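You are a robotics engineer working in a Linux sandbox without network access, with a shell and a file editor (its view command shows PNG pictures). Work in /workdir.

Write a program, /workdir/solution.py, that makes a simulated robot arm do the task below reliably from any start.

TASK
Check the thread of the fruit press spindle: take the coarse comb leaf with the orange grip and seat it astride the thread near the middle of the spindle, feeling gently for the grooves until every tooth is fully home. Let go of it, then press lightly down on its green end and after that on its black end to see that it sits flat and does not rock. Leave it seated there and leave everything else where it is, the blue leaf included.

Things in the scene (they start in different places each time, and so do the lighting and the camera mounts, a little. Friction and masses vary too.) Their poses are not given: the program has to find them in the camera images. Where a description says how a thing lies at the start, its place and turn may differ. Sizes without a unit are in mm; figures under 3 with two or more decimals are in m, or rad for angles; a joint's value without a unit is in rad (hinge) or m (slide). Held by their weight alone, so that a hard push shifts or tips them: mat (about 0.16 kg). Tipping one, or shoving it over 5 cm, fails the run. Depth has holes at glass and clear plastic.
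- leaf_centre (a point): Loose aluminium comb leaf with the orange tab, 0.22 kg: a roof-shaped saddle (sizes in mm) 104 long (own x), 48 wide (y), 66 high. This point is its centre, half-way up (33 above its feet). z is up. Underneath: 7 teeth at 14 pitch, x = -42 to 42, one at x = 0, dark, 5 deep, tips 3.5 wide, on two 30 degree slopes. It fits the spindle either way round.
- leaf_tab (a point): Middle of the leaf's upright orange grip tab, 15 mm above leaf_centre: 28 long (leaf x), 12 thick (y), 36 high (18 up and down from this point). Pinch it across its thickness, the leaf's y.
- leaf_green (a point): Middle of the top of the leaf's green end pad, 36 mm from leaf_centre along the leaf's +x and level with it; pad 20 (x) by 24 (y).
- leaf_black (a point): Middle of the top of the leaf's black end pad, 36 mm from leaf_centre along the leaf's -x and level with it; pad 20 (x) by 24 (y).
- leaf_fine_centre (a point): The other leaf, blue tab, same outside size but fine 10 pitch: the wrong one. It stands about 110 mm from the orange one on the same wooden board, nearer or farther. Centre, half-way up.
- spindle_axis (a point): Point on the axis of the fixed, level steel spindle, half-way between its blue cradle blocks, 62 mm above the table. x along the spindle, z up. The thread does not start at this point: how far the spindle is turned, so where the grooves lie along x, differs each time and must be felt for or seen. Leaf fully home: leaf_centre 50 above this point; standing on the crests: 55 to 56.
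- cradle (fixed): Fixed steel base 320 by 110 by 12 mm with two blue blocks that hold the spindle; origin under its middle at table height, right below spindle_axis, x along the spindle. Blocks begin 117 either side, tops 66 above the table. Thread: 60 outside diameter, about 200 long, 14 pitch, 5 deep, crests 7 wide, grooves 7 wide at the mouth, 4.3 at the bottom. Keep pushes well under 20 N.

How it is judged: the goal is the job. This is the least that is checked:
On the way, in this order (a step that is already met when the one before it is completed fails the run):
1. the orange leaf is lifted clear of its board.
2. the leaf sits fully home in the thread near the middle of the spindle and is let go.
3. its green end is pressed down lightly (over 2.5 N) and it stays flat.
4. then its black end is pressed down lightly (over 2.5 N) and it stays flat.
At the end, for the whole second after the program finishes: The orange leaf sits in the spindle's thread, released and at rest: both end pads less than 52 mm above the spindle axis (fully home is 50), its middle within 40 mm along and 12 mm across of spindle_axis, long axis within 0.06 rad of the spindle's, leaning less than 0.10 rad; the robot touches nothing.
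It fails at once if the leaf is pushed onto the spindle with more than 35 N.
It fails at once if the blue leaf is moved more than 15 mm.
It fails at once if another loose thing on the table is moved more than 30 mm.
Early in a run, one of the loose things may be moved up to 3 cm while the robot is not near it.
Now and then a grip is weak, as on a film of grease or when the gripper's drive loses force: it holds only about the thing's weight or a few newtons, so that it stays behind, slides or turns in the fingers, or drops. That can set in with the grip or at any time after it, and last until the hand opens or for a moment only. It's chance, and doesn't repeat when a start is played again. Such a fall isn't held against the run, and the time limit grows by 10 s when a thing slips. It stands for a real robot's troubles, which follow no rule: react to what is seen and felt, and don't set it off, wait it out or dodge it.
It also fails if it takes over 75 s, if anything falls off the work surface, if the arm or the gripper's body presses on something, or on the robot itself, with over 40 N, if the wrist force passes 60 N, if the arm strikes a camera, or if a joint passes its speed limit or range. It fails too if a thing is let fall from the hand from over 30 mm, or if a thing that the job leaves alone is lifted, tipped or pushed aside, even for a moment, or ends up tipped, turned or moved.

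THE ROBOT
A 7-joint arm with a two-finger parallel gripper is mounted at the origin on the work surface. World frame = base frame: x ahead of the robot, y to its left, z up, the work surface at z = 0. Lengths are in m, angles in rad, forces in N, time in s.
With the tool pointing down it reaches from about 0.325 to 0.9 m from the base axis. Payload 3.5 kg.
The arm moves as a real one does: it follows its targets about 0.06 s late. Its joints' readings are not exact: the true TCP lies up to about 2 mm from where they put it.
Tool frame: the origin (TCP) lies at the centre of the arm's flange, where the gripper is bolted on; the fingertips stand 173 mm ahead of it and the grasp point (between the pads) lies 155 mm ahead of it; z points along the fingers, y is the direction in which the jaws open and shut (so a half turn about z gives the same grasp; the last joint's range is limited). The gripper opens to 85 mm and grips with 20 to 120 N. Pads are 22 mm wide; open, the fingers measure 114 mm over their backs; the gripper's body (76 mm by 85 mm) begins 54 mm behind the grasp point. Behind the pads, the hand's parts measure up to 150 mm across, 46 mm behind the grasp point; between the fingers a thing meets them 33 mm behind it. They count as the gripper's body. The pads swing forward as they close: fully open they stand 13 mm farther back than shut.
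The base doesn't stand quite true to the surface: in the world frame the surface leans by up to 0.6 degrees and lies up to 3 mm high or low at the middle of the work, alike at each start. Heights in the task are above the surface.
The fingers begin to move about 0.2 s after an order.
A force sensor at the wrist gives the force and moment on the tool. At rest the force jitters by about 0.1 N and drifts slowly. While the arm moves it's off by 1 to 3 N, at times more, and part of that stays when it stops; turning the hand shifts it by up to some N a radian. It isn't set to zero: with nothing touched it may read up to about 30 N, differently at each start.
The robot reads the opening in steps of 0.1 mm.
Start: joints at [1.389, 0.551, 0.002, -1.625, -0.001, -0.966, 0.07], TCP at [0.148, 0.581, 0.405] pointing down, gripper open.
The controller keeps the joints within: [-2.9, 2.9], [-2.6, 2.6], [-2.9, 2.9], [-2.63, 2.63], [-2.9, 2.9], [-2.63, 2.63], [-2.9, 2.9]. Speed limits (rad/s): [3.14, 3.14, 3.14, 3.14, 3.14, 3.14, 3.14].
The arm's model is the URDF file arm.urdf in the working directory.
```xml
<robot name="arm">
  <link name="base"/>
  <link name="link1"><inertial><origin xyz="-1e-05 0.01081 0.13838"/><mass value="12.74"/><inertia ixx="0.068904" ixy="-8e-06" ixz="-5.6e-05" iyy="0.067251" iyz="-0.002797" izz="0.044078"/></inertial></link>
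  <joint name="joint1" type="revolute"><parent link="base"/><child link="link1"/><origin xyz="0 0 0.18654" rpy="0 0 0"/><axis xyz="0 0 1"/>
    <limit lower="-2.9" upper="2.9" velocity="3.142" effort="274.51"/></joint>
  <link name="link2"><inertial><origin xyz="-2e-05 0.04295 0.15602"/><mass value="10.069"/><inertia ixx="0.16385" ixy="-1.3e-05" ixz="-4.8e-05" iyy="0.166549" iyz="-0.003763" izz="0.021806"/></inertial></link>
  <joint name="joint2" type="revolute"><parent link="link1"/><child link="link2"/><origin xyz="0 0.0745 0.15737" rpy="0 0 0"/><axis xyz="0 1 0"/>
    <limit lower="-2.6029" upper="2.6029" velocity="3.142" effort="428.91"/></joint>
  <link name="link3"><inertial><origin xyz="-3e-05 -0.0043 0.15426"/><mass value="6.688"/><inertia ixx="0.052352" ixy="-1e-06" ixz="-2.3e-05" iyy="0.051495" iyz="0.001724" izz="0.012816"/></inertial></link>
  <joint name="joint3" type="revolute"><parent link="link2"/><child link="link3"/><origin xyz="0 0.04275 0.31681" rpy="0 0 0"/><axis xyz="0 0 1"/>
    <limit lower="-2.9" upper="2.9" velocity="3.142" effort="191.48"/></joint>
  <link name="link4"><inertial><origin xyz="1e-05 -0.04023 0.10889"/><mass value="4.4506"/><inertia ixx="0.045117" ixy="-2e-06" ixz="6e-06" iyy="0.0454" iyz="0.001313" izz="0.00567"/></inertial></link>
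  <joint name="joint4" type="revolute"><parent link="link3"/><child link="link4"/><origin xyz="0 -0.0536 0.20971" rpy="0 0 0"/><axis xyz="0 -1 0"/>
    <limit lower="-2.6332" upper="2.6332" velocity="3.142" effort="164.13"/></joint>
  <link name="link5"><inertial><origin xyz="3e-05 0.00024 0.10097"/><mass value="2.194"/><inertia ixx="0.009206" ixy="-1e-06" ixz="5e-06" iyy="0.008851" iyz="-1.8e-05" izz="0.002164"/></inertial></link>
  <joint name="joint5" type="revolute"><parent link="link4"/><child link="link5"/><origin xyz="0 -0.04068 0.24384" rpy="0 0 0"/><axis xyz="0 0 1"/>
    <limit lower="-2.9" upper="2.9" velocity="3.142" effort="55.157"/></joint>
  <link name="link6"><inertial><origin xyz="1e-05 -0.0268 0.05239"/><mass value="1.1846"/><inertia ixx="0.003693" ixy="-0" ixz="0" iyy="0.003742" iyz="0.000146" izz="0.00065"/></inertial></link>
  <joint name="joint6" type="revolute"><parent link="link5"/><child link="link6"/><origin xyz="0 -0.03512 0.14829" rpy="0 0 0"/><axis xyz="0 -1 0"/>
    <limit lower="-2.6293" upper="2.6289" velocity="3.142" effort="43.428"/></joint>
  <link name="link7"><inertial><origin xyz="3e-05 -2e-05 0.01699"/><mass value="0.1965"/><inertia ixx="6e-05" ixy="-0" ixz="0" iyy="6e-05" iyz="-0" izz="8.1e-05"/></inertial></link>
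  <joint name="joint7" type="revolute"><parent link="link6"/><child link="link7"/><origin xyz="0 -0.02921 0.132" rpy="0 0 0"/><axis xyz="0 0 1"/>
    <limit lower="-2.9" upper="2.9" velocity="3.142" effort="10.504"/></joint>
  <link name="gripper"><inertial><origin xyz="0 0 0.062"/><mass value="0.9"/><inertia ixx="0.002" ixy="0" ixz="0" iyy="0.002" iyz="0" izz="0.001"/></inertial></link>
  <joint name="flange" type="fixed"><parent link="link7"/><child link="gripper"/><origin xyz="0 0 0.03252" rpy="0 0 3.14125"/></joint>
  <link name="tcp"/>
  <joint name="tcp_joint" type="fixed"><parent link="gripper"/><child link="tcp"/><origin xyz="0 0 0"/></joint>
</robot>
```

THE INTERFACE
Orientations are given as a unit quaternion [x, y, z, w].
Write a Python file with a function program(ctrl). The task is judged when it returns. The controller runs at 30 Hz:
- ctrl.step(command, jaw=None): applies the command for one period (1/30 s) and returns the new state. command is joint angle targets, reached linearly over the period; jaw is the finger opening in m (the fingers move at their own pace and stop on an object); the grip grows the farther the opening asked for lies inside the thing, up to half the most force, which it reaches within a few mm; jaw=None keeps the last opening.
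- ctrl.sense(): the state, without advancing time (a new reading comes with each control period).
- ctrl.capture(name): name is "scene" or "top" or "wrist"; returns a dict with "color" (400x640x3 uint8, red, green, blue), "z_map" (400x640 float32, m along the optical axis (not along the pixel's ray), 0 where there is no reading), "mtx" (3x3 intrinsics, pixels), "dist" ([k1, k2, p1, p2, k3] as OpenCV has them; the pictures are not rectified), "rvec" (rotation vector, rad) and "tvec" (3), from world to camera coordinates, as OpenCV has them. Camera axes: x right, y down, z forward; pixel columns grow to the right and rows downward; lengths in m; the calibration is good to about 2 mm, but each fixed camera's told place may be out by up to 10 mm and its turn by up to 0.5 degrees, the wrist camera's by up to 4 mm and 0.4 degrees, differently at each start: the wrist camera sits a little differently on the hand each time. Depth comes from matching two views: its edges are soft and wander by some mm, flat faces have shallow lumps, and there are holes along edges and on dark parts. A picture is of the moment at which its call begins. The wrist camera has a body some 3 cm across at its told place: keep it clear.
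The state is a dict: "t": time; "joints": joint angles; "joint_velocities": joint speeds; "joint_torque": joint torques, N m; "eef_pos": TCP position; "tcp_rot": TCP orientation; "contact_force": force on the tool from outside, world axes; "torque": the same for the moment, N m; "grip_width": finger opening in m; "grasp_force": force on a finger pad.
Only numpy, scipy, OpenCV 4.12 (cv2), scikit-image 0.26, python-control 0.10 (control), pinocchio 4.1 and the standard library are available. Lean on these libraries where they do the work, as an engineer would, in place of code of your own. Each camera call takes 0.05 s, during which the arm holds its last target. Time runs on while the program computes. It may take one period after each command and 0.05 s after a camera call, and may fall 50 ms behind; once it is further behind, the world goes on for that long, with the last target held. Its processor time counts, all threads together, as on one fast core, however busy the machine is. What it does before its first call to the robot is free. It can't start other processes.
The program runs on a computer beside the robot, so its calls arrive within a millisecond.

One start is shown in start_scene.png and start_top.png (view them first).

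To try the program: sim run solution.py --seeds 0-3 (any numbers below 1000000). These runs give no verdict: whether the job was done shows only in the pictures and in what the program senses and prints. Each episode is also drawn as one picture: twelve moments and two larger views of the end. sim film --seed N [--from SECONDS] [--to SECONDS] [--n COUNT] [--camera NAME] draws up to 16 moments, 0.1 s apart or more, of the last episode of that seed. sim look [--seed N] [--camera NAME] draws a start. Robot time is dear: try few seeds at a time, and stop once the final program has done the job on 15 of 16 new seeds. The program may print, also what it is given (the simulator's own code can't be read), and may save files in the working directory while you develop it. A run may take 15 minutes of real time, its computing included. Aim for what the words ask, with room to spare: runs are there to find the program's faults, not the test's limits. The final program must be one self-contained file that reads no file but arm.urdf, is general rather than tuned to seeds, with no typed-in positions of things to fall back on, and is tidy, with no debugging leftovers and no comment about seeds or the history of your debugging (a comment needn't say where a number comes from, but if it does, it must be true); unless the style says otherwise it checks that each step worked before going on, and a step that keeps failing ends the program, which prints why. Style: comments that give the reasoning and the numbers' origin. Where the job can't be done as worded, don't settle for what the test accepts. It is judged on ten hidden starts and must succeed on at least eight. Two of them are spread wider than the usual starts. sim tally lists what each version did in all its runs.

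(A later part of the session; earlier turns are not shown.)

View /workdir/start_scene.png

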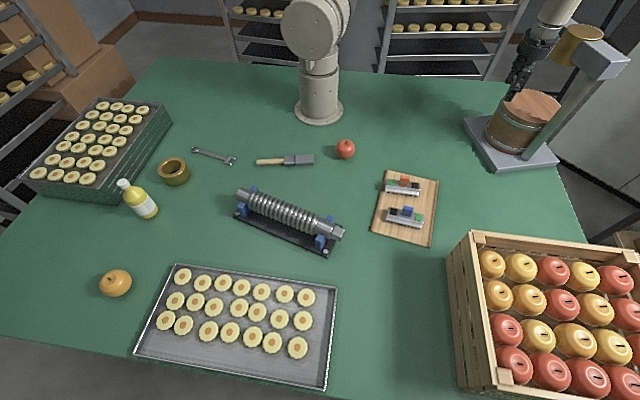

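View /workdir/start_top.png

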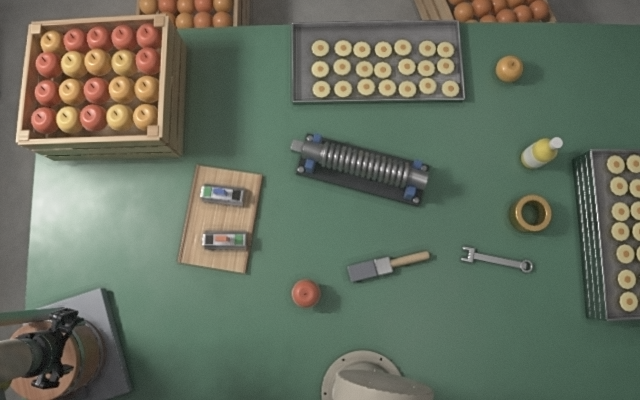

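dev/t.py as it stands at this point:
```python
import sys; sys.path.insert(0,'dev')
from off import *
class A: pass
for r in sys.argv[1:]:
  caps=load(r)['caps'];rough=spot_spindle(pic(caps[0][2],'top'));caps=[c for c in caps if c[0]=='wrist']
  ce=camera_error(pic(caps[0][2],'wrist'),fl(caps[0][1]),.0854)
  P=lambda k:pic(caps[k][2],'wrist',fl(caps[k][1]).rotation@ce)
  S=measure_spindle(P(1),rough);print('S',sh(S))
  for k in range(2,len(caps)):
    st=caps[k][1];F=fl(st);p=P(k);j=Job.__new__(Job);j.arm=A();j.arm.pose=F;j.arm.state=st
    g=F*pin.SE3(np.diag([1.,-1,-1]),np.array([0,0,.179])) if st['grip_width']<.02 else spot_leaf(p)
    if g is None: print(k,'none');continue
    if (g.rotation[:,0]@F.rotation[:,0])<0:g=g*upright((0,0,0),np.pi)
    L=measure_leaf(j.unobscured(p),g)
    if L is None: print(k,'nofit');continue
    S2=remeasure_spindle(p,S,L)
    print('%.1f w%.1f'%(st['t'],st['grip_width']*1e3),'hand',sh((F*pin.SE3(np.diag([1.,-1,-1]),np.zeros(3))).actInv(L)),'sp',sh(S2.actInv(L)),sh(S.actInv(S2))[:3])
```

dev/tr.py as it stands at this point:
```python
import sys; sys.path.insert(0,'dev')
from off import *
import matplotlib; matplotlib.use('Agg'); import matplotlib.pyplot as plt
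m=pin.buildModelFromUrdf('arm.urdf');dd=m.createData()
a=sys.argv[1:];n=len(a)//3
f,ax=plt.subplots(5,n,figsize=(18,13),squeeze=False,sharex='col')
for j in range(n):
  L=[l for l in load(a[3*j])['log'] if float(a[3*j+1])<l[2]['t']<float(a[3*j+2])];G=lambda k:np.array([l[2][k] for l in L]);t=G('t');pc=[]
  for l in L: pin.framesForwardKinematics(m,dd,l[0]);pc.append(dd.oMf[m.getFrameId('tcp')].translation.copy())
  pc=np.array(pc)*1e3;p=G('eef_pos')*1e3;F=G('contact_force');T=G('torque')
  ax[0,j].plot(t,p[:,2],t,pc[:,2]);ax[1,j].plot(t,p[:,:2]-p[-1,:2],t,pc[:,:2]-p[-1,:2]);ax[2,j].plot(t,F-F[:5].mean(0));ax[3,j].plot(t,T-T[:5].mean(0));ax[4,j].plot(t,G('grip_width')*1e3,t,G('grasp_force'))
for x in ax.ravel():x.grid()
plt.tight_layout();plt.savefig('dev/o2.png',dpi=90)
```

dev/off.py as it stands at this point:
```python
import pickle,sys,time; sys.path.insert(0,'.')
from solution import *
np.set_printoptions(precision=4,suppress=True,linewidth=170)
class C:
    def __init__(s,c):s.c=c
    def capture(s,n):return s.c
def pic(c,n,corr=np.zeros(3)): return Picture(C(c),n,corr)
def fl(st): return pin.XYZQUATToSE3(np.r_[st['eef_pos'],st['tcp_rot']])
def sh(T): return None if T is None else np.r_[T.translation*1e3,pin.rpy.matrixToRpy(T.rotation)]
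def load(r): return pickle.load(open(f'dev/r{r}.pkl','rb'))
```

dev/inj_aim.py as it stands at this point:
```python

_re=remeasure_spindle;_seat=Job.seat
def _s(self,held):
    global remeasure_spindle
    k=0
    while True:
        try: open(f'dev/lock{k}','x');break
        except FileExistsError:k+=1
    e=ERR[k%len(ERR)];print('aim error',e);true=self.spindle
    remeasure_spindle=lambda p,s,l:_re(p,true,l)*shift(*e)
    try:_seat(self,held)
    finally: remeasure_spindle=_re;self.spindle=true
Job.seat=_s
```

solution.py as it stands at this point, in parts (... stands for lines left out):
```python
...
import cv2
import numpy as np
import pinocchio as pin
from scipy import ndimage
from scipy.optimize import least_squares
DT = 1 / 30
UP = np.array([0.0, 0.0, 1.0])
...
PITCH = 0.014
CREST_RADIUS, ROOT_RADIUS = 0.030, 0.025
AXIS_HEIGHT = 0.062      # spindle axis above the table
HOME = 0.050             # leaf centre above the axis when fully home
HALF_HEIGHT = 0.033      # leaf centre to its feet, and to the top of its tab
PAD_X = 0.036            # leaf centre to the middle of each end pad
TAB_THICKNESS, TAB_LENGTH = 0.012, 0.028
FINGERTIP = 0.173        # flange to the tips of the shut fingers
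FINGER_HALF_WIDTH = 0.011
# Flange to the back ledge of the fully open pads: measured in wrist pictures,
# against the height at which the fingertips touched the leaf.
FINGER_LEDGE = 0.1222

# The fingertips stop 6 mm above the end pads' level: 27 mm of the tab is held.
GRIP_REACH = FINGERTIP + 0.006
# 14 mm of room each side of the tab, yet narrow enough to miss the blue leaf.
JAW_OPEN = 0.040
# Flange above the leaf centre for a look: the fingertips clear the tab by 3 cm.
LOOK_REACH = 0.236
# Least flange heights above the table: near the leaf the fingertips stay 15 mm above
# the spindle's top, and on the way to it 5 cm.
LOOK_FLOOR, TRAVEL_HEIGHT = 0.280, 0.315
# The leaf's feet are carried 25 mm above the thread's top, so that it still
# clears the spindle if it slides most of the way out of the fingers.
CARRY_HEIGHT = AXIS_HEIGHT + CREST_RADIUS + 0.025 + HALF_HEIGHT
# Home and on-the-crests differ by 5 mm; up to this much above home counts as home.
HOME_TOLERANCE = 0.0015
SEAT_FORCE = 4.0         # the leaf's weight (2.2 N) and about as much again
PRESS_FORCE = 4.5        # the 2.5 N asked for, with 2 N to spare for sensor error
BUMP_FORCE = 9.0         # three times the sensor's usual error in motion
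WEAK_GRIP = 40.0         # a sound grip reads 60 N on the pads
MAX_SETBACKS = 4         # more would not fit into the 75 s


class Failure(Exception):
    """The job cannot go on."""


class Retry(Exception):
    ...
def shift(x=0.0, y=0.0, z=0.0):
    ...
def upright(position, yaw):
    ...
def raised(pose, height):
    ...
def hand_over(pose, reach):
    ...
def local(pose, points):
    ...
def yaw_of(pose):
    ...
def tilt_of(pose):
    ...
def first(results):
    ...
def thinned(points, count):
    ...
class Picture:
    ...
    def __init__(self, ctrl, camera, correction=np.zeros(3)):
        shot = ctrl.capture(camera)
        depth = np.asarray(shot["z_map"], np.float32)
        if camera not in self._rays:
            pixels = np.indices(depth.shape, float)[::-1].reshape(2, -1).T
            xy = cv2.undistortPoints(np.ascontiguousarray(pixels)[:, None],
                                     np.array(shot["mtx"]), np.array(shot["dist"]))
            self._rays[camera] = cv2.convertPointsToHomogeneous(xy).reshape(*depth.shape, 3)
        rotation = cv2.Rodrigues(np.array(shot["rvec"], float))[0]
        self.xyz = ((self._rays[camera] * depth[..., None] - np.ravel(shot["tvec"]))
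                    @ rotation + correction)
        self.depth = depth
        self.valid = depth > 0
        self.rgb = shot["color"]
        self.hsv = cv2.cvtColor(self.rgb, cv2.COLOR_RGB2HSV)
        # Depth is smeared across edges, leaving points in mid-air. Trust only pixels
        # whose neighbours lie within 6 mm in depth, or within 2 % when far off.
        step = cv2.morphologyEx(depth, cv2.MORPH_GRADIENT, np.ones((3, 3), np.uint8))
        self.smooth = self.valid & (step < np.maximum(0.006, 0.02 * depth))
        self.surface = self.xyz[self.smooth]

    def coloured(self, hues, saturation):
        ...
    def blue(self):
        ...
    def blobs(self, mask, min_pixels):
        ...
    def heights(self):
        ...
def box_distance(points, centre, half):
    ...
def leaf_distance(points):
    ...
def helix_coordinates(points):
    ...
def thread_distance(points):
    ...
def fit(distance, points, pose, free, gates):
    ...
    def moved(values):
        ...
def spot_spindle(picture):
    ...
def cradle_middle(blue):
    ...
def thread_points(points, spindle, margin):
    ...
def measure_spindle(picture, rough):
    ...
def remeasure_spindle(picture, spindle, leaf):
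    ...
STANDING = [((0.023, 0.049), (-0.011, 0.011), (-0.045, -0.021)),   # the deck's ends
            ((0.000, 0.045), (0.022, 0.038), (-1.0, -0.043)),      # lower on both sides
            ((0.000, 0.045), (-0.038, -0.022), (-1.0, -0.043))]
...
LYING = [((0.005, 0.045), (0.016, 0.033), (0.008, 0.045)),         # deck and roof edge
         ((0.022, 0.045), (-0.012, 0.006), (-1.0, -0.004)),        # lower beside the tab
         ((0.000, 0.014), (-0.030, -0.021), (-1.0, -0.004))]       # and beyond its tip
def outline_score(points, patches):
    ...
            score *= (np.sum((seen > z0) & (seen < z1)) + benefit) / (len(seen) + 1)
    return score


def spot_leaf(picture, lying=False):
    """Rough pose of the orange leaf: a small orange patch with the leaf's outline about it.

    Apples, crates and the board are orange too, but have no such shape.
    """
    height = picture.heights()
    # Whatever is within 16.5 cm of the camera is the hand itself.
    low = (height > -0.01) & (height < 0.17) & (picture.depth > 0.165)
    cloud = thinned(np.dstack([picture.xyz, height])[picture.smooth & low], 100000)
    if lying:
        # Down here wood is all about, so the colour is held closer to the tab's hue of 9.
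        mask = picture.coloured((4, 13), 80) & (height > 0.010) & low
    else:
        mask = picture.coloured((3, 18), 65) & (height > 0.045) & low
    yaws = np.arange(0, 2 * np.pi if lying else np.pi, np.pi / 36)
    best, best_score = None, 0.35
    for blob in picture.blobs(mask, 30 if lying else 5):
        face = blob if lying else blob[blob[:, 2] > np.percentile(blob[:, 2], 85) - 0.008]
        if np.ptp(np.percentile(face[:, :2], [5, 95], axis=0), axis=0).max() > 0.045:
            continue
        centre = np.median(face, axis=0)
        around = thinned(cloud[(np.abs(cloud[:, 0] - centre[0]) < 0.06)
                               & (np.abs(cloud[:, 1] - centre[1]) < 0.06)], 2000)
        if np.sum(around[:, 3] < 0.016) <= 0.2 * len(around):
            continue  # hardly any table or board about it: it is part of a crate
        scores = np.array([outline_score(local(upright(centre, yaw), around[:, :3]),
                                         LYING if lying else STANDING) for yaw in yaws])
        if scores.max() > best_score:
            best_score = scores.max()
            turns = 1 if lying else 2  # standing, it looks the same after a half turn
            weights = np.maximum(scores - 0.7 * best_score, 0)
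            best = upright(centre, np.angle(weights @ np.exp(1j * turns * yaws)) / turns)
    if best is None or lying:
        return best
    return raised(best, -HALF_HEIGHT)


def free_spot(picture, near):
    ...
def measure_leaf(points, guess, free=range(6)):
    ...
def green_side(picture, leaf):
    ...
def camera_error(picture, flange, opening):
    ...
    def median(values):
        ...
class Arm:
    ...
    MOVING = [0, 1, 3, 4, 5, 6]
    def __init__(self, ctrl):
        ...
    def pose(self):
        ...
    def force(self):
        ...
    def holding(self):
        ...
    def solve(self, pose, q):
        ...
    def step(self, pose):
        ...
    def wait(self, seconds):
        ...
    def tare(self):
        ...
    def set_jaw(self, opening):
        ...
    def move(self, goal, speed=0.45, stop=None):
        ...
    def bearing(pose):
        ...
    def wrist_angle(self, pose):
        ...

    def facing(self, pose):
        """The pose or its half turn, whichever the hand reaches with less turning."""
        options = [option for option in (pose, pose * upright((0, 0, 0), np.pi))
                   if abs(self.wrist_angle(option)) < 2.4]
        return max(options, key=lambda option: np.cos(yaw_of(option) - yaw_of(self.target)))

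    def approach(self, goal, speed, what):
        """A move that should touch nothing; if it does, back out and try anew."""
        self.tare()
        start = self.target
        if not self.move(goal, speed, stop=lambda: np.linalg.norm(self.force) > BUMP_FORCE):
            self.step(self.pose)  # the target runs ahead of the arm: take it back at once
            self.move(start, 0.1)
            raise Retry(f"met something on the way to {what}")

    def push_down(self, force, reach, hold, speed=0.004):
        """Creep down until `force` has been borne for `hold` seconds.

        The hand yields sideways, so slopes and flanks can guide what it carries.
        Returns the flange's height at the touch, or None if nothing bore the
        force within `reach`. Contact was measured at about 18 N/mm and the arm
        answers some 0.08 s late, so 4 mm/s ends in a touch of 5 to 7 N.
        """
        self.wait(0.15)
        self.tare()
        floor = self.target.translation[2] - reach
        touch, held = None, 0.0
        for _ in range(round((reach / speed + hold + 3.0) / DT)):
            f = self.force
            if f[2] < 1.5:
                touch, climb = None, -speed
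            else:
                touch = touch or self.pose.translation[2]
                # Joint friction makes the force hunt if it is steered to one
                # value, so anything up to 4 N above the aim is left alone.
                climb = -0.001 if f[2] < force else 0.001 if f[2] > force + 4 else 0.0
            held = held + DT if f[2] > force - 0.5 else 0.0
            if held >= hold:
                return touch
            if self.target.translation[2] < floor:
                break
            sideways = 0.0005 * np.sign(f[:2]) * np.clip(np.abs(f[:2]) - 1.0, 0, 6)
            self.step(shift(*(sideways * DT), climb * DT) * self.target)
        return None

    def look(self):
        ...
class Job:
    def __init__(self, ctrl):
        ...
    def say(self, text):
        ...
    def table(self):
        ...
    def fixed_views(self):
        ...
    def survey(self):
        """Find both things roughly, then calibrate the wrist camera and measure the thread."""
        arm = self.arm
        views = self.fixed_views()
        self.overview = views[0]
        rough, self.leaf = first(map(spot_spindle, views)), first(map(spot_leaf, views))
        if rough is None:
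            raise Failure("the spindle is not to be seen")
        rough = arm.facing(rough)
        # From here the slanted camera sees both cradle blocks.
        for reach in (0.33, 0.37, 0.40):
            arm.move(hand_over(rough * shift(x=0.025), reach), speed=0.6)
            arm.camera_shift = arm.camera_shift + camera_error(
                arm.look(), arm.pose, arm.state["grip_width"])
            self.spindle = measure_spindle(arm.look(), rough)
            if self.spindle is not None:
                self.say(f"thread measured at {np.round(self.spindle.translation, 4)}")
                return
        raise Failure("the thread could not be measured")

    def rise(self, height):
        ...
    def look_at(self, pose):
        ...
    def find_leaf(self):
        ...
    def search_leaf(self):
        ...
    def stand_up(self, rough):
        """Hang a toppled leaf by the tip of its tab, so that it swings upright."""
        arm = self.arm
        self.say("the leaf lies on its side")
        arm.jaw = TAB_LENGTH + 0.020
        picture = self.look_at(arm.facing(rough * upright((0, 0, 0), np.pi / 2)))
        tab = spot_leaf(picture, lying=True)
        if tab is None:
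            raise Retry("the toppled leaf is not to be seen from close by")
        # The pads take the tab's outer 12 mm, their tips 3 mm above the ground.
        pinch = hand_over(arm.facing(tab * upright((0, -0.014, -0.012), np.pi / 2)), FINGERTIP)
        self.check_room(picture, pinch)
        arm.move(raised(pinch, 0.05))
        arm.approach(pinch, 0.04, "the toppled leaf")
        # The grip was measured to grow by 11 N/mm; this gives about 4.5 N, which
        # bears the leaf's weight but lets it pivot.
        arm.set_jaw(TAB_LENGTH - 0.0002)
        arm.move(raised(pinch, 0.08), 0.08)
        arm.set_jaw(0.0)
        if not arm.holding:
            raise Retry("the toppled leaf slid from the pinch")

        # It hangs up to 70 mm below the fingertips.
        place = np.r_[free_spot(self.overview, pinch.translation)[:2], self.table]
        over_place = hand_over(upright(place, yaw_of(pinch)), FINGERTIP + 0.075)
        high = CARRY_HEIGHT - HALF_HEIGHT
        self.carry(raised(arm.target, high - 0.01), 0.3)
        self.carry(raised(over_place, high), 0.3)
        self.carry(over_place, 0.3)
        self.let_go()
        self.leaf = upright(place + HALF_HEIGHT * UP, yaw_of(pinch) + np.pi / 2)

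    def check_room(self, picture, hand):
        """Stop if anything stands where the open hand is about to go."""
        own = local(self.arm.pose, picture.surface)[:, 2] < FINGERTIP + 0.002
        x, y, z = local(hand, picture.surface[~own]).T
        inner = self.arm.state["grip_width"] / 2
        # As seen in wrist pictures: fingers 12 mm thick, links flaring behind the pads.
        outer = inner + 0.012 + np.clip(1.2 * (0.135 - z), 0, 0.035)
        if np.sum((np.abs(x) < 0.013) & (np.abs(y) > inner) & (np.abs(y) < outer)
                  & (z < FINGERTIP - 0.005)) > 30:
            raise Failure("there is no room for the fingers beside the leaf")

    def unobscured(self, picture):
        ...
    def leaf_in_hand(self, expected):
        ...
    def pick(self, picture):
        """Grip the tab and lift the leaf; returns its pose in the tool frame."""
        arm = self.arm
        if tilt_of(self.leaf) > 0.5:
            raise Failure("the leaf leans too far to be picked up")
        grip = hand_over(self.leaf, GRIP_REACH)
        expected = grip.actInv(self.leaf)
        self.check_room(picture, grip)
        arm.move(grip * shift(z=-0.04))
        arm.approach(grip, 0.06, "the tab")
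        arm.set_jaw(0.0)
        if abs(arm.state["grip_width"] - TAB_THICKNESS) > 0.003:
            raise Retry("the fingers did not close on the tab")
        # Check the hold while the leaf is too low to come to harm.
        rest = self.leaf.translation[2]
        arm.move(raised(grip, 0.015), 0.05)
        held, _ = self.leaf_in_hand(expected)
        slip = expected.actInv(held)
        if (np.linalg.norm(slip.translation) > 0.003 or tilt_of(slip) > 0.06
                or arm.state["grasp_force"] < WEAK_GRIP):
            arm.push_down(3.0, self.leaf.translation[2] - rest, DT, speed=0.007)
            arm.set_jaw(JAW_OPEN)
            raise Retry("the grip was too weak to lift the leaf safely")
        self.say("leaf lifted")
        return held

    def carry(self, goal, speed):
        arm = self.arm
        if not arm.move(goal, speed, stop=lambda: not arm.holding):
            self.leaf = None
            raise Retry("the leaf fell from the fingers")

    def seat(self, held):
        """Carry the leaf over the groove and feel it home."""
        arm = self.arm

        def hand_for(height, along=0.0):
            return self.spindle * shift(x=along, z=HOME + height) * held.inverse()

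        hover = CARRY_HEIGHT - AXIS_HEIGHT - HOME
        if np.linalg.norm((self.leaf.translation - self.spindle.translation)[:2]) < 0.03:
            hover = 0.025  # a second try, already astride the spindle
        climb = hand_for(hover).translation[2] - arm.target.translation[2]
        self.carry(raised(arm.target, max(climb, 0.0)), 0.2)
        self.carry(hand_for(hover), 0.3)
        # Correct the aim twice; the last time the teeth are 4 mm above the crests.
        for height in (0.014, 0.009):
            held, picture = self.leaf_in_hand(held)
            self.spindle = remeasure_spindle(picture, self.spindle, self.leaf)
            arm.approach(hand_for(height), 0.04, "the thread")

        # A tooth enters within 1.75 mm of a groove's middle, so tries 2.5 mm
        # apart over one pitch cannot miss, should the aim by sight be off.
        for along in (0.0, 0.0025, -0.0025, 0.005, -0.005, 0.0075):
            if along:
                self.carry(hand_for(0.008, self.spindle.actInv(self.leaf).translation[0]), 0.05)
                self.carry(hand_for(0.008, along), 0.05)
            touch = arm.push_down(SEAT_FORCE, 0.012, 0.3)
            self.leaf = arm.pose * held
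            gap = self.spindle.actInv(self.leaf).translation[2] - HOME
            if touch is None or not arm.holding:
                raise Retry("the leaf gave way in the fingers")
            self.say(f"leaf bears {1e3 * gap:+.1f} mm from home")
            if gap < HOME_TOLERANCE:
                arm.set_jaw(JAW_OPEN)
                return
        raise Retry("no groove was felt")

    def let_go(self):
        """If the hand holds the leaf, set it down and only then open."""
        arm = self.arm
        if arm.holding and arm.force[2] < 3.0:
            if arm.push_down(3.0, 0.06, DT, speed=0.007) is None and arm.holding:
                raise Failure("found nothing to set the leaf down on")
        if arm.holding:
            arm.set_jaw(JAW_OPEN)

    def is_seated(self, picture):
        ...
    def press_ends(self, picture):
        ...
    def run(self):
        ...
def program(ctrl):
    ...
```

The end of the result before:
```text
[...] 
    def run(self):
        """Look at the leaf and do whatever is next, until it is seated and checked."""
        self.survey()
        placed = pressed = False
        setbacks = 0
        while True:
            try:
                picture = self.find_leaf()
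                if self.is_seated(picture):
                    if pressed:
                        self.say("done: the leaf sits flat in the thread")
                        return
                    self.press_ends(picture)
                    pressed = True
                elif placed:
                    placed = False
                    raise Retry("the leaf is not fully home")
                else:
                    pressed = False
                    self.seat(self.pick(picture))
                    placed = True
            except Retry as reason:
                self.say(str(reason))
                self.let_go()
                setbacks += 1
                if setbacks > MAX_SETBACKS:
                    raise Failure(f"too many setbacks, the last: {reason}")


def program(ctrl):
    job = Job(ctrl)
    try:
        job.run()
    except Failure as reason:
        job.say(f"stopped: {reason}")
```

```bash
cd /workdir; python3 - <<'E'
exec(open('dev/ed.py').read())
rep("""# 14 mm of room each side of the tab, yet narrow enough to miss the blue leaf.
JAW_OPEN = 0.040
""","""# Open enough for the camera to see the leaf between the fingers; narrower (7 mm
# each side of the tab) when going down, to stay clear of the blue leaf and the crate.
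JAW_OPEN, JAW_NARROW = 0.040, 0.026
""")
rep("# more would not fit into the 75 s","# a clean run takes about 32 of the 75 s, a setback 5 s or more")
rep("their tips 3 mm above the ground","their tips about 5 mm above the ground")
rep("the last time the teeth are 4 mm above","the second ends with the teeth about 4 mm above")
rep("""        self.check_room(picture, grip)
""","""        arm.jaw = JAW_NARROW
        self.check_room(picture, grip)
""")
rep("""        inner = self.arm.state["grip_width"] / 2
""","""        inner = self.arm.jaw / 2
""")
rep("""speed=0.007)
            arm.set_jaw(JAW_OPEN)
            raise Retry("the grip""","""speed=0.007)
            arm.set_jaw(JAW_NARROW)
            raise Retry("the grip""")
rep("""        self.depth = depth
        self.valid = depth > 0
""","""        self.depth, self.valid = depth, depth > 0
""")
rep("""Apples, crates and the board are orange too, but have no such shape.
""","""Apples, crates and the board are orange too, but have no such shape. For a
    lying leaf the result is the level frame of LYING, on the tab's upper face.
""")
rep("""            floor = self""","""            floor = self""") if False else None
rep("""        Returns the flange's height at the touch""","""        Returns the flange's height at the touch""")
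rep("""            sideways = 0.0005 *""","""            # Side forces under 1 N are sensor error; beyond that, yield 0.5 mm/s per N.
            sideways = 0.0005 *""")
rep("""    def carry(self, goal, speed):
""","""    def carry(self, goal, speed):
        \"\"\"Move with the leaf, stopping as soon as the fingers shut on nothing.\"\"\"
""")
save()
E
cat > dev/inj_slip.py <<'E'

_seat=Job.seat
def _s(self,held):
    arm=self.arm
    if not hasattr(self,'did'):
        self.did=1;k=0
        while True:
            try: open(f'dev/lock{k}','x');break
            except FileExistsError:k+=1
        mode=MODES[k%len(MODES)];print('mode',mode);st=arm.ctrl.step;n=[0]
        def step(q,jaw=None):
            d=self.spindle.actInv(arm.target*held).translation;near=np.hypot(*d[:2]);g=d[2]-HOME
            if jaw!=0.0 and n[0]: n[0]=9999
            if mode=='slide' and (near<.2 or n[0]):
                n[0]+=1
                if n[0]<4: jaw=.0122
            if mode=='drop' and ((near<.003 and g<.036) or n[0]):
                n[0]+=1
                if n[0]<12: jaw=.0135
            if mode=='weak' and ((near<.003 and g<.007) or n[0]):
                n[0]+=1
                if n[0]<999: jaw=.01196
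            return st(q,jaw=jaw)
        arm.ctrl.step=step
    _seat(self,held)
Job.seat=_s
E
rm -f dev/lock*; (cat solution.py; echo "MODES=['slide','drop','weak']"; cat dev/inj_slip.py dev/wrap.py) > dev/run.py; sim run dev/run.py --seeds 21-23 | grep -v -e 'thread meas' -e drawn; for r in 0 1 2; do python3 dev/t.py $r | cut -c1-150; done;  mkdir dev/b7; mv dev/r?.pkl dev/b7
```

```text
seed 21: ran (52.61 s, 0.84 s of it while the program computed)
  peaks (forces smoothed over 0.04 s; joint_speed as a share of its limit): {'wrist_N': 6.3, 'joint_speed': 0.5}
  printed:
    [  8.7 s] leaf lifted
    mode slide
    [ 11.0 s] the leaf fell from the fingers
    [ 12.1 s] the leaf lies on its side
    [ 30.6 s] leaf lifted
    [ 38.5 s] leaf bears -0.1 mm from home
    [ 40.2 s] pads 49.9 and 49.9 mm above the axis, skew 0.002, lean 0.000 rad
    [ 45.1 s] green end pressed with 5.9 N, gave 0.08 mm
    [ 50.0 s] black end pressed with 6.0 N, gave 0.08 mm
    [ 51.1 s] pads 49.9 and 50.0 mm above the axis, skew 0.005, lean 0.003 rad
    [ 51.1 s] done: the leaf sits flat in the thread
    record 2
seed 22: ran (33.01 s, 0.51 s of it while the program computed)
  peaks (forces smoothed over 0.04 s; joint_speed as a share of its limit): {'wrist_N': 6.02, 'joint_speed': 0.51}
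  printed:
    [  9.5 s] leaf lifted
    mode weak
    [ 18.8 s] leaf bears -0.1 mm from home
    [ 20.6 s] pads 50.0 and 50.1 mm above the axis, skew 0.002, lean 0.004 rad
    [ 25.5 s] green end pressed with 6.1 N, gave 0.08 mm
    [ 30.4 s] black end pressed with 5.9 N, gave 0.09 mm
    [ 31.5 s] pads 50.0 and 50.1 mm above the axis, skew 0.003, lean 0.002 rad
    [ 31.5 s] done: the leaf sits flat in the thread
    record 0
seed 23: ran (32.42 s, 0.57 s of it while the program computed)
  peaks (forces smoothed over 0.04 s; joint_speed as a share of its limit): {'wrist_N': 15.5, 'joint_speed': 0.67}
  printed:
    [  9.4 s] leaf lifted
    mode drop
    [ 14.9 s] met something on the way to the thread
    [ 20.1 s] pads 50.0 and 49.8 mm above the axis, skew 0.003, lean 0.002 rad
    [ 25.0 s] green end pressed with 6.2 N, gave 0.09 mm
    [ 29.8 s] black end pressed with 5.3 N, gave 0.07 mm
    [ 30.9 s] pads 50.0 and 50.0 mm above the axis, skew 0.003, lean 0.004 rad
    [ 30.9 s] done: the leaf sits flat in the thread
    record 1
3 run
S [ 617.8301 -168.6243   58.6694    0.       -0.0066    1.6815]
6.2 w40.0 hand [   1.1899   -5.1992 -239.6234   -0.0072   -0.0108    0.022 ] sp [438.4232  83.8715 -23.5006  -0.0014  -0.0076   1.1411] [0. 0. 0.]
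9.5 w10.9 hand [  -0.0837    0.2417 -179.0731   -0.0013    0.0008    0.0029] sp [438.2959  84.0442  -8.4792  -0.003   -0.0069   1.1438] [0. 0. 0.]
13.5 w10.9 hand [  -0.1214   -0.0423 -179.1195    0.0068   -0.0015   -0.0084] sp [-0.0877 -0.5211 87.9254  0.0067 -0.0024 -0.0081] [0.354  0.197  0.14
15.1 w10.9 hand [  -0.1219    0.1048 -179.0932    0.0026    0.0009    0.0017] sp [-0.1618 -0.0439 63.9378  0.0025  0.0003  0.0018] [0.2773 0.1885 0.26
20.6 w40.0 hand [  -0.0352   -0.2992 -236.0809    0.0042   -0.0056    0.002 ] sp [-0.1094 -0.3188 49.9979  0.0041  0.001   0.0018] [0.3211 0.1594 0.09
31.5 w40.0 hand [  -0.2597   -0.0133 -235.8728    0.0012   -0.0061    0.001 ] sp [-0.0353 -0.0934 50.0547  0.0016  0.0006  0.0032] [0.2283 0.1285 0.06
S [ 500.063  -157.3671   59.7773   -0.        0.004     1.2992]
6.0 w40.0 hand [  -2.5026    7.997  -239.5971    0.002     0.012     0.0016] sp [413.6266 162.3258 -19.6257   0.006    0.0102  -1.1805] [0. 0. 0.]
9.4 w10.9 hand [  -0.0419   -0.2999 -179.0983    0.002     0.0011    0.0004] sp [413.2727 162.4347  -4.6457   0.0083   0.0114  -1.1805] [0. 0. 0.]
13.4 w10.9 hand [   0.0907    0.2569 -179.116    -0.005    -0.0003   -0.0015] sp [-0.381   0.2984 87.9324 -0.0051 -0.0013 -0.0011] [0.6024 0.2179 0.11
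20.1 w40.0 hand [   0.4497   -0.2871 -274.0031   -0.0001    0.0022   -0.0027] sp [ 0.4384 -0.115  49.8998 -0.     -0.0016 -0.0026] [0.0907 0.0945 0.06
30.9 w40.0 hand [  -0.2224   -0.0818 -236.0866    0.0039    0.0044    0.0055] sp [ 0.1831 -0.1143 49.9976  0.0037  0.0001  0.0032] [0.4482 0.0631 0.04
S [579.4083  13.5582  59.9278  -0.      -0.0007   1.2829]
5.3 w40.0 hand [  -5.0161   10.424  -243.6631    0.0032   -0.0064    0.0114] sp [283.9819 179.0743 -21.7743   0.0034  -0.0057   0.7811] [0. 0. 0.]
8.7 w10.9 hand [   0.1793    0.2351 -179.093    -0.0089    0.0022    0.0045] sp [283.9787 179.6412  -6.7843  -0.0055  -0.004    0.7854] [0. 0. 0.]
4 none
5 none
27.2 w40.0 hand [   0.2174    0.9162 -245.4158    0.0023    0.0056   -0.0004] sp [ 89.1077 184.7989 -27.8744   0.0018   0.0064  -0.6121] [1.0351 0.605
30.6 w10.9 hand [  -0.1929   -0.2603 -179.0991    0.0022   -0.0001    0.0038] sp [ 89.7016 185.254  -12.5613   0.0038   0.0064  -0.6081] [0. 0. 0.]
33.2 w10.9 hand [  -0.1413    0.3585 -179.1431   -0.0106    0.0009    0.0021] sp [-0.5919  0.471  87.4521 -0.0094  0.0012  0.0018] [0.4088 0.5291 0.09
34.8 w10.9 hand [  -0.1202    0.2395 -179.1507   -0.0077   -0.0004    0.0012] sp [ 0.2284  0.1911 64.0618 -0.0077  0.0007  0.0014] [0.3755 0.6631 0.07
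40.2 w40.0 hand [   0.2113   -0.297  -235.9311   -0.0003   -0.0006    0.0018] sp [ 0.3184 -0.236  49.9388 -0.0002  0.0001  0.0018] [0.3139 0.3587 0.00
51.1 w40.0 hand [  -0.1972   -0.3598 -236.1027    0.0032    0.0004    0.0037] sp [ 0.1623 -0.453  49.9358  0.0033  0.0006  0.0051] [0.3079 0.3607 0.02
```

```bash
cd /workdir; cp dev/b7/r1.pkl dev/r1.pkl; python3 dev/tr.py 1 12.8 20.3; rm dev/r1.pkl
```

View /workdir/dev/o2.png

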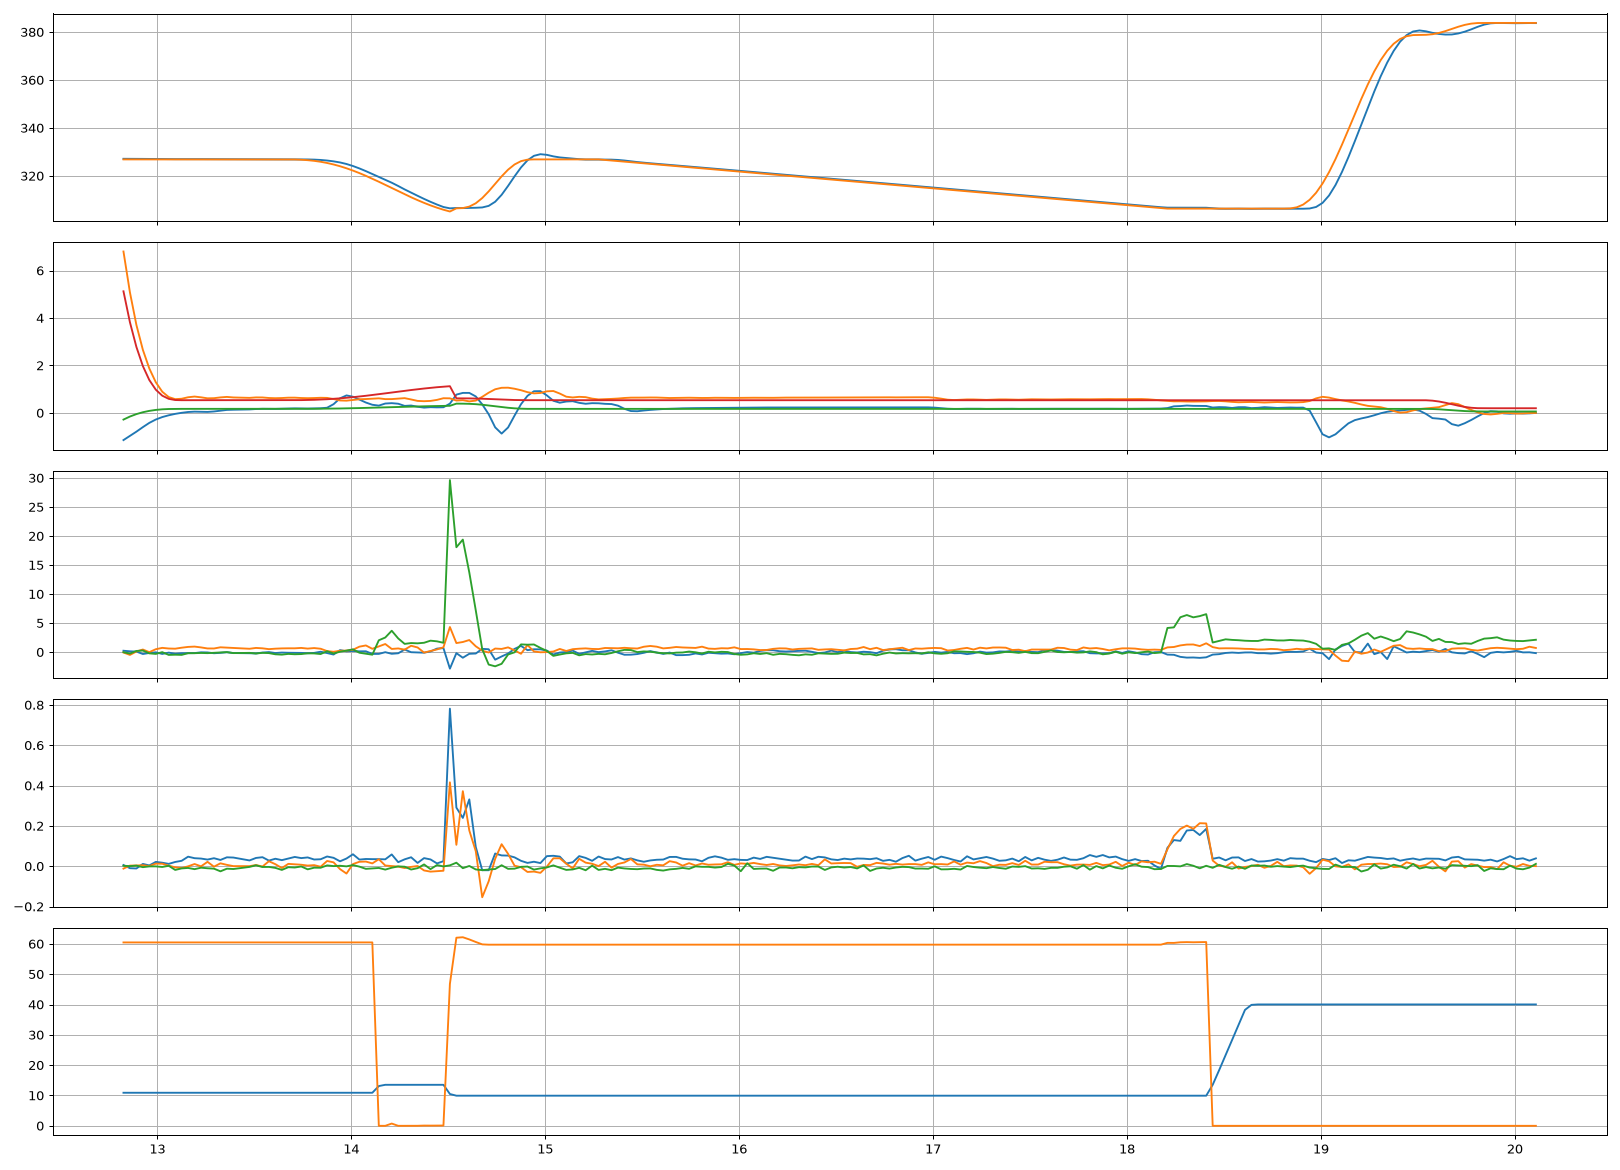

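```bash
cd /workdir; python3 - <<'E'
exec(open('dev/ed.py').read())
between("    def approach(","    def push_down",'''    def approach(self, goal, speed, what):
        """A move that should touch nothing; if it does, back out and try anew.

        A weakening grip stops it too: a leaf that has slid down the fingers would
        be run into the spindle at this speed.
        """
        def bumped():
            return np.linalg.norm(self.force) > BUMP_FORCE

        def slipping():
            return loaded and self.state["grasp_force"] < WEAK_GRIP

        start, loaded = self.target, self.holding
        self.tare()
        if self.move(goal, speed, stop=lambda: bumped() or slipping()):
            return
        if not bumped():
            raise Retry(f"the grip weakened on the way to {what}")
        self.step(self.pose)  # the target runs ahead of the arm: take it back at once
        self.move(start, 0.1)
        raise Retry(f"met something on the way to {what}")

''')
save()
E
rm -f dev/lock*; (cat solution.py; echo "MODES=['drop']"; cat dev/inj_slip.py dev/wrap.py) > dev/run.py; sim run dev/run.py --seeds 23-24 | grep -v -e 'thread meas' -e drawn; mkdir dev/b8; mv dev/r?.pkl dev/b8; sed -n 305,480p solution.py; awk 'length>100' solution.py; python3 -m pyflakes solution.py
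```

```text
seed 23: ran (28.34 s, 0.46 s of it while the program computed)
  peaks (forces smoothed over 0.04 s; joint_speed as a share of its limit): {'wrist_N': 7.4, 'joint_speed': 0.67}
  printed:
    [  9.3 s] leaf lifted
    mode drop
    [ 14.0 s] the grip weakened on the way to the thread
    [ 16.0 s] pads 49.9 and 49.9 mm above the axis, skew 0.000, lean 0.030 rad
    [ 20.9 s] green end pressed with 5.9 N, gave 0.09 mm
    [ 25.8 s] black end pressed with 5.4 N, gave 0.06 mm
    [ 26.9 s] pads 50.0 and 50.0 mm above the axis, skew 0.000, lean 0.018 rad
    [ 26.9 s] done: the leaf sits flat in the thread
    record 0
seed 24: ran (33.32 s, 0.53 s of it while the program computed)
  peaks (forces smoothed over 0.04 s; joint_speed as a share of its limit): {'wrist_N': 8.48, 'joint_speed': 0.54}
  printed:
    [ 11.0 s] the grip was too weak to lift the leaf safely
    [ 15.6 s] leaf lifted
    mode drop
    [ 19.3 s] the grip weakened on the way to the thread
    [ 21.2 s] pads 49.9 and 49.9 mm above the axis, skew 0.003, lean 0.024 rad
    [ 26.0 s] green end pressed with 6.1 N, gave 0.05 mm
    [ 30.7 s] black end pressed with 5.2 N, gave 0.06 mm
    [ 31.8 s] pads 50.0 and 50.0 mm above the axis, skew 0.002, lean 0.026 rad
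    [ 31.8 s] done: the leaf sits flat in the thread
    record 1
2 run
    # Whatever is within 16.5 cm of the camera is the hand itself.
    low = (height > -0.01) & (height < 0.17) & (picture.depth > 0.165)
    cloud = thinned(np.dstack([picture.xyz, height])[picture.smooth & low], 100000)
    if lying:
        # Down here wood is all about, so the colour is held closer to the tab's hue of 9.
        mask = picture.coloured((4, 13), 80) & (height > 0.010) & low
    else:
        mask = picture.coloured((3, 18), 65) & (height > 0.045) & low
    yaws = np.arange(0, 2 * np.pi if lying else np.pi, np.pi / 36)
    best, best_score = None, 0.35
    for blob in picture.blobs(mask, 30 if lying else 5):
        face = blob if lying else blob[blob[:, 2] > np.percentile(blob[:, 2], 85) - 0.008]
        if np.ptp(np.percentile(face[:, :2], [5, 95], axis=0), axis=0).max() > 0.045:
            continue
        centre = np.median(face, axis=0)
        around = thinned(cloud[(np.abs(cloud[:, 0] - centre[0]) < 0.06)
                               & (np.abs(cloud[:, 1] - centre[1]) < 0.06)], 2000)
        if np.sum(around[:, 3] < 0.016) <= 0.2 * len(around):
            continue  # hardly any table or board about it: it is part of a crate
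        scores = np.array([outline_score(local(upright(centre, yaw), around[:, :3]),
                                         LYING if lying else STANDING) for yaw in yaws])
        if scores.max() > best_score:
            best_score = scores.max()
            turns = 1 if lying else 2  # standing, it looks the same after a half turn
            weights = np.maximum(scores - 0.7 * best_score, 0)
            best = upright(centre, np.angle(weights @ np.exp(1j * turns * yaws)) / turns)
    if best is None or lying:
        return best
    return raised(best, -HALF_HEIGHT)


def free_spot(picture, near):
    """The point of bare table nearest to `near` with 9 cm of bare table all round."""
    height = picture.heights()
    hue = picture.hsv[..., 0].astype(int)
    flat = picture.valid & (np.abs(height) < 0.008)
    bare = flat & (np.abs(hue - np.median(hue[flat])) < 15)
    bare = cv2.medianBlur(bare.astype(np.uint8), 5)  # drops specks of missing depth
    pixel = np.median(np.linalg.norm(np.diff(picture.xyz, axis=1), axis=2)[flat[:, 1:]])
    spots = picture.xyz[flat & (ndimage.distance_transform_edt(bare) * pixel > 0.09)]
    spots = spots[(spots[:, 0] > 0.25) & (np.abs(np.hypot(*spots[:, :2].T) - 0.6) < 0.17)]
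    if not len(spots):
        raise Failure("there is no bare table to stand the leaf on")
    return spots[np.argmin(np.linalg.norm(spots[:, :2] - near[:2], axis=1))]


def measure_leaf(points, guess, free=range(6)):
    """The leaf's pose from wrist camera points near a guess, or None if it is not there."""
    p = local(guess, points)
    # Leaving out all below the roof keeps the board or the spindle out of the fit.
    points = thinned(points[(np.abs(p[:, 0]) < 0.07) & (np.abs(p[:, 1]) < 0.036)
                            & (p[:, 2] > -0.023) & (p[:, 2] < 0.05)], 5000)
    pose, on_leaf = fit(leaf_distance, points, guess, free, (0.012, 0.005, 0.002))
    if len(on_leaf) < 300:
        return None
    # A true fit explains nearly all that is seen over the deck, and includes the tab.
    p = local(pose, points)
    over_deck = (np.abs(p[:, 0]) < 0.05) & (np.abs(p[:, 1]) < 0.013)
    explained = np.mean(np.abs(leaf_distance(p[over_deck])) < 0.0015)
    return pose if explained > 0.8 and np.sum(on_leaf[:, 2] > 0.004) > 20 else None


def green_side(picture, leaf):
    """+1 if the green pad lies along the leaf frame's +x, otherwise -1."""
    p = local(leaf, picture.xyz[picture.valid])
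    rgb = picture.rgb[picture.valid].astype(float)
    greenness = []
    for side in (1, -1):
        pad = rgb[np.all(np.abs(p - (side * PAD_X, 0, 0)) < (0.009, 0.011, 0.003), axis=1)]
        greenness.append(np.median(pad @ (-0.5, 1, -0.5)) if len(pad) else 0.0)
    if abs(greenness[0] - greenness[1]) < 8:
        raise Retry("cannot tell the green end from the black end")
    return 1 if greenness[0] > greenness[1] else -1


def camera_error(picture, flange, opening):
    """Shift, in the tool frame, that puts the fully open finger pads where they must be."""
    def median(values):
        if len(values) < 10:
            raise Failure("the wrist camera does not see the finger pads")
        return np.median(values)

    p = local(flange, picture.surface)
    x, y, z = p[(np.abs(p[:, 0]) < 0.02) & (np.abs(p[:, 2] - 0.135) < 0.020)
                & (np.abs(np.abs(p[:, 1]) - opening / 2) < 0.015)].T
    on_pads = z > 0.133
    # The gripping faces give y, the pads' edges facing the camera x, their ledges z.
    faces = on_pads & (np.abs(x + 0.003) < 0.004)
    middle = (median(y[faces & (y > 0)]) + median(y[faces & (y < 0)])) / 2
    inside = np.abs(np.abs(y - middle) - opening / 2 - 0.003) < 0.002
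    edge = median(x[on_pads & inside])
    ledge = median(z[~on_pads & inside & (np.abs(edge - x - 0.0045) < 0.003)])
    return np.array([FINGER_HALF_WIDTH - edge, -middle, FINGER_LEDGE - ledge])


# --------------------------------------------------------------------------- motion

class Arm:
    """Straight-line and force-guided motion of the flange."""

    # Joint 3 stays put: the other six fix the pose, with no drift of the elbow.
    MOVING = [0, 1, 3, 4, 5, 6]

    def __init__(self, ctrl):
        self.ctrl = ctrl
        self.model = pin.buildModelFromUrdf("arm.urdf")
        self.data = self.model.createData()
        self.tcp = self.model.getFrameId("tcp")
        self.state = ctrl.sense()
        self.q = np.array(self.state["joints"], float)
        self.target = self.pose
        self.jaw = None
        self.zero = np.array(self.state["contact_force"], float)
        self.camera_shift = np.zeros(3)

    @property
    def pose(self):
        return pin.XYZQUATToSE3(np.r_[self.state["eef_pos"], self.state["tcp_rot"]])

    @property
    def force(self):
        return np.array(self.state["contact_force"]) - self.zero

    @property
    def holding(self):
        """Told to shut, but kept apart by the tab's thickness or more."""
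        return self.jaw == 0.0 and self.state["grip_width"] > TAB_THICKNESS - 0.004

    def solve(self, pose, q):
        """Newton inverse kinematics from the joint angles `q`."""
        q = q.copy()
        for _ in range(20):
            pin.framesForwardKinematics(self.model, self.data, q)
            error = pin.log6(self.data.oMf[self.tcp].actInv(pose)).vector
            if np.abs(error).max() < 1e-6:
                if np.all(np.abs(q) < self.model.upperPositionLimit - 0.03):
                    return q
                break
            jacobian = pin.computeFrameJacobian(self.model, self.data, q, self.tcp)
            q[self.MOVING] += np.linalg.solve(jacobian[:, self.MOVING], error)
        raise Failure(f"the arm cannot reach {np.round(pose.translation, 3)}")

    def step(self, pose):
        """One control period towards `pose`; more if a joint would pass 2.5 rad/s."""
        q = self.solve(pose, self.q)
        periods = int(np.abs(q - self.q).max() / (2.5 * DT)) + 1
        for command in np.linspace(self.q, q, periods + 1)[1:]:
            self.state = self.ctrl.step(command, jaw=self.jaw)
        self.q, self.target = q, pose

    def wait(self, seconds):
        for _ in range(round(seconds / DT)):
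            self.step(self.target)

    def tare(self):
        """Zero the force at rest: the sensor's offset changes with every move."""
        readings = []
        for _ in range(6):
            self.step(self.target)
            readings.append(self.state["contact_force"])
        self.zero = np.mean(readings, axis=0)

    def set_jaw(self, opening):
        """Order an opening and wait until the fingers have moved and stopped."""
        self.jaw = opening
        self.wait(0.3)  # they start 0.2 s after the order
        for _ in range(15):
            width = self.state["grip_width"]
            self.wait(0.1)
            if abs(self.state["grip_width"] - width) < 0.0002:
                return

    def move(self, goal, speed=0.45, stop=None):
        """Minimum-jerk straight move; returns False if `stop()` cut it short."""
        start = self.target
        travel = goal.translation - start.translation
        spin = self.wrist_angle(start) - self.wrist_angle(goal) + self.bearing(goal) - self.bearing(start)
```

```bash
cd /workdir; python3 - <<'E'
exec(open('dev/ed.py').read())
rep("""        spin = self.wrist_angle(start) - self.wrist_angle(goal) + self.bearing(goal) - self.bearing(start)
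""","""        spin = (self.wrist_angle(start) - self.wrist_angle(goal)
                + self.bearing(goal) - self.bearing(start))
""")
rep("""    spots = spots[(spots[:, 0] > 0.25)""","""    # In front of the robot, and well within its reach of 0.325 to 0.9.
    spots = spots[(spots[:, 0] > 0.25)""")
rep("""        def hand_for(height, along=0.0):
""","""        def hand_for(height, along=0.0):
            \"\"\"Flange pose that puts the leaf, as last seen in the hand, above home.\"\"\"
""")
save()
E
cat > dev/fz.py <<'E'
import sys,glob; sys.path.insert(0,'dev')
from off import *
m=pin.buildModelFromUrdf('arm.urdf');d=m.createData()
class F:
    def __init__(s): s.q=np.array([1.389,.56,.003,-1.625,0,-.966,.07]);s.v=0;s.t=0;s.Q=[]
    def sense(s):
        pin.framesForwardKinematics(m,d,s.q);x=pin.SE3ToXYZQUAT(d.oMf[m.getFrameId('tcp')]);return dict(t=s.t,joints=s.q,eef_pos=x[:3],tcp_rot=x[3:],contact_force=np.zeros(3),grip_width=.04)
    def step(s,q,jaw=None): s.v=max(s.v,abs(q-s.q).max()*30);s.q=q;s.t+=DT;s.Q.append(q);return s.sense()
rng=np.random.default_rng(0);V=[];bad=0;QQ=[]
for i in range(400):
    c=F();a=Arm(c);tl=lambda:pin.SE3(pin.exp3(np.r_[rng.normal(0,.012,2),0]),np.zeros(3))
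    S=upright([rng.uniform(.35,.68),rng.uniform(-.33,.1),.062],np.pi/2+rng.uniform(-.8,.8));L=upright([rng.uniform(.26,.68),rng.uniform(.1,.48),.039],rng.uniform(-3.2,3.2))
    if np.hypot(*L.translation[:2])<.36: continue
    try:
        S=a.facing(S);a.move(hand_over(S*shift(x=.025),.33),.6);L=a.facing(L);a.move(hand_over(L,.276));L=L*tl()
        for r in(.24,.179,.29):a.move(hand_over(L,r))
        S=S*tl();a.move(hand_over(S,.267),.3);a.move(hand_over(S,.229))
        for x in(.036,-.036):a.move(hand_over(S*shift(x=x),.223))
        V.append(c.v);QQ.append(np.abs(c.Q).max(0))
    except Failure as e: bad+=1;print(e,sh(S),sh(L))
print(len(V),bad,np.percentile(V,[50,95,100]),np.max(QQ,0))
G=[];E=[]
for f in glob.glob('dev/b[35678]/r*.pkl'):
  caps=[c for c in pickle.load(open(f,'rb'))['caps'] if c[0]=='wrist'];p=pic(caps[-1][2],'wrist');g=spot_leaf(p)
  if g is None: continue
  L=measure_leaf(p.surface,g);q=local(L,p.xyz[p.valid]);rgb=p.rgb[p.valid].astype(float)
  G.append(sorted(np.median(rgb[np.all(abs(q-(s*PAD_X,0,0))<(.009,.011,.003),1)]@(-.5,1,-.5)) for s in(1,-1)))
  q=local(L,p.surface);q=q[(abs(q[:,0])<.05)&(abs(q[:,1])<.013)&(q[:,2]>-.023)&(q[:,2]<.05)];E.append(np.mean(abs(leaf_distance(q))<.0015))
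print(len(G),np.min(G,0),np.max(G,0),min(E))
E
python3 dev/fz.py
```

```text
383 0 [1.6588 2.2382 2.4792] [1.389  1.0741 0.003  2.4362 0.2012 1.2069 2.365 ]
19 [-2. 35.] [-0.5 60. ] 0.9834271419637274
```

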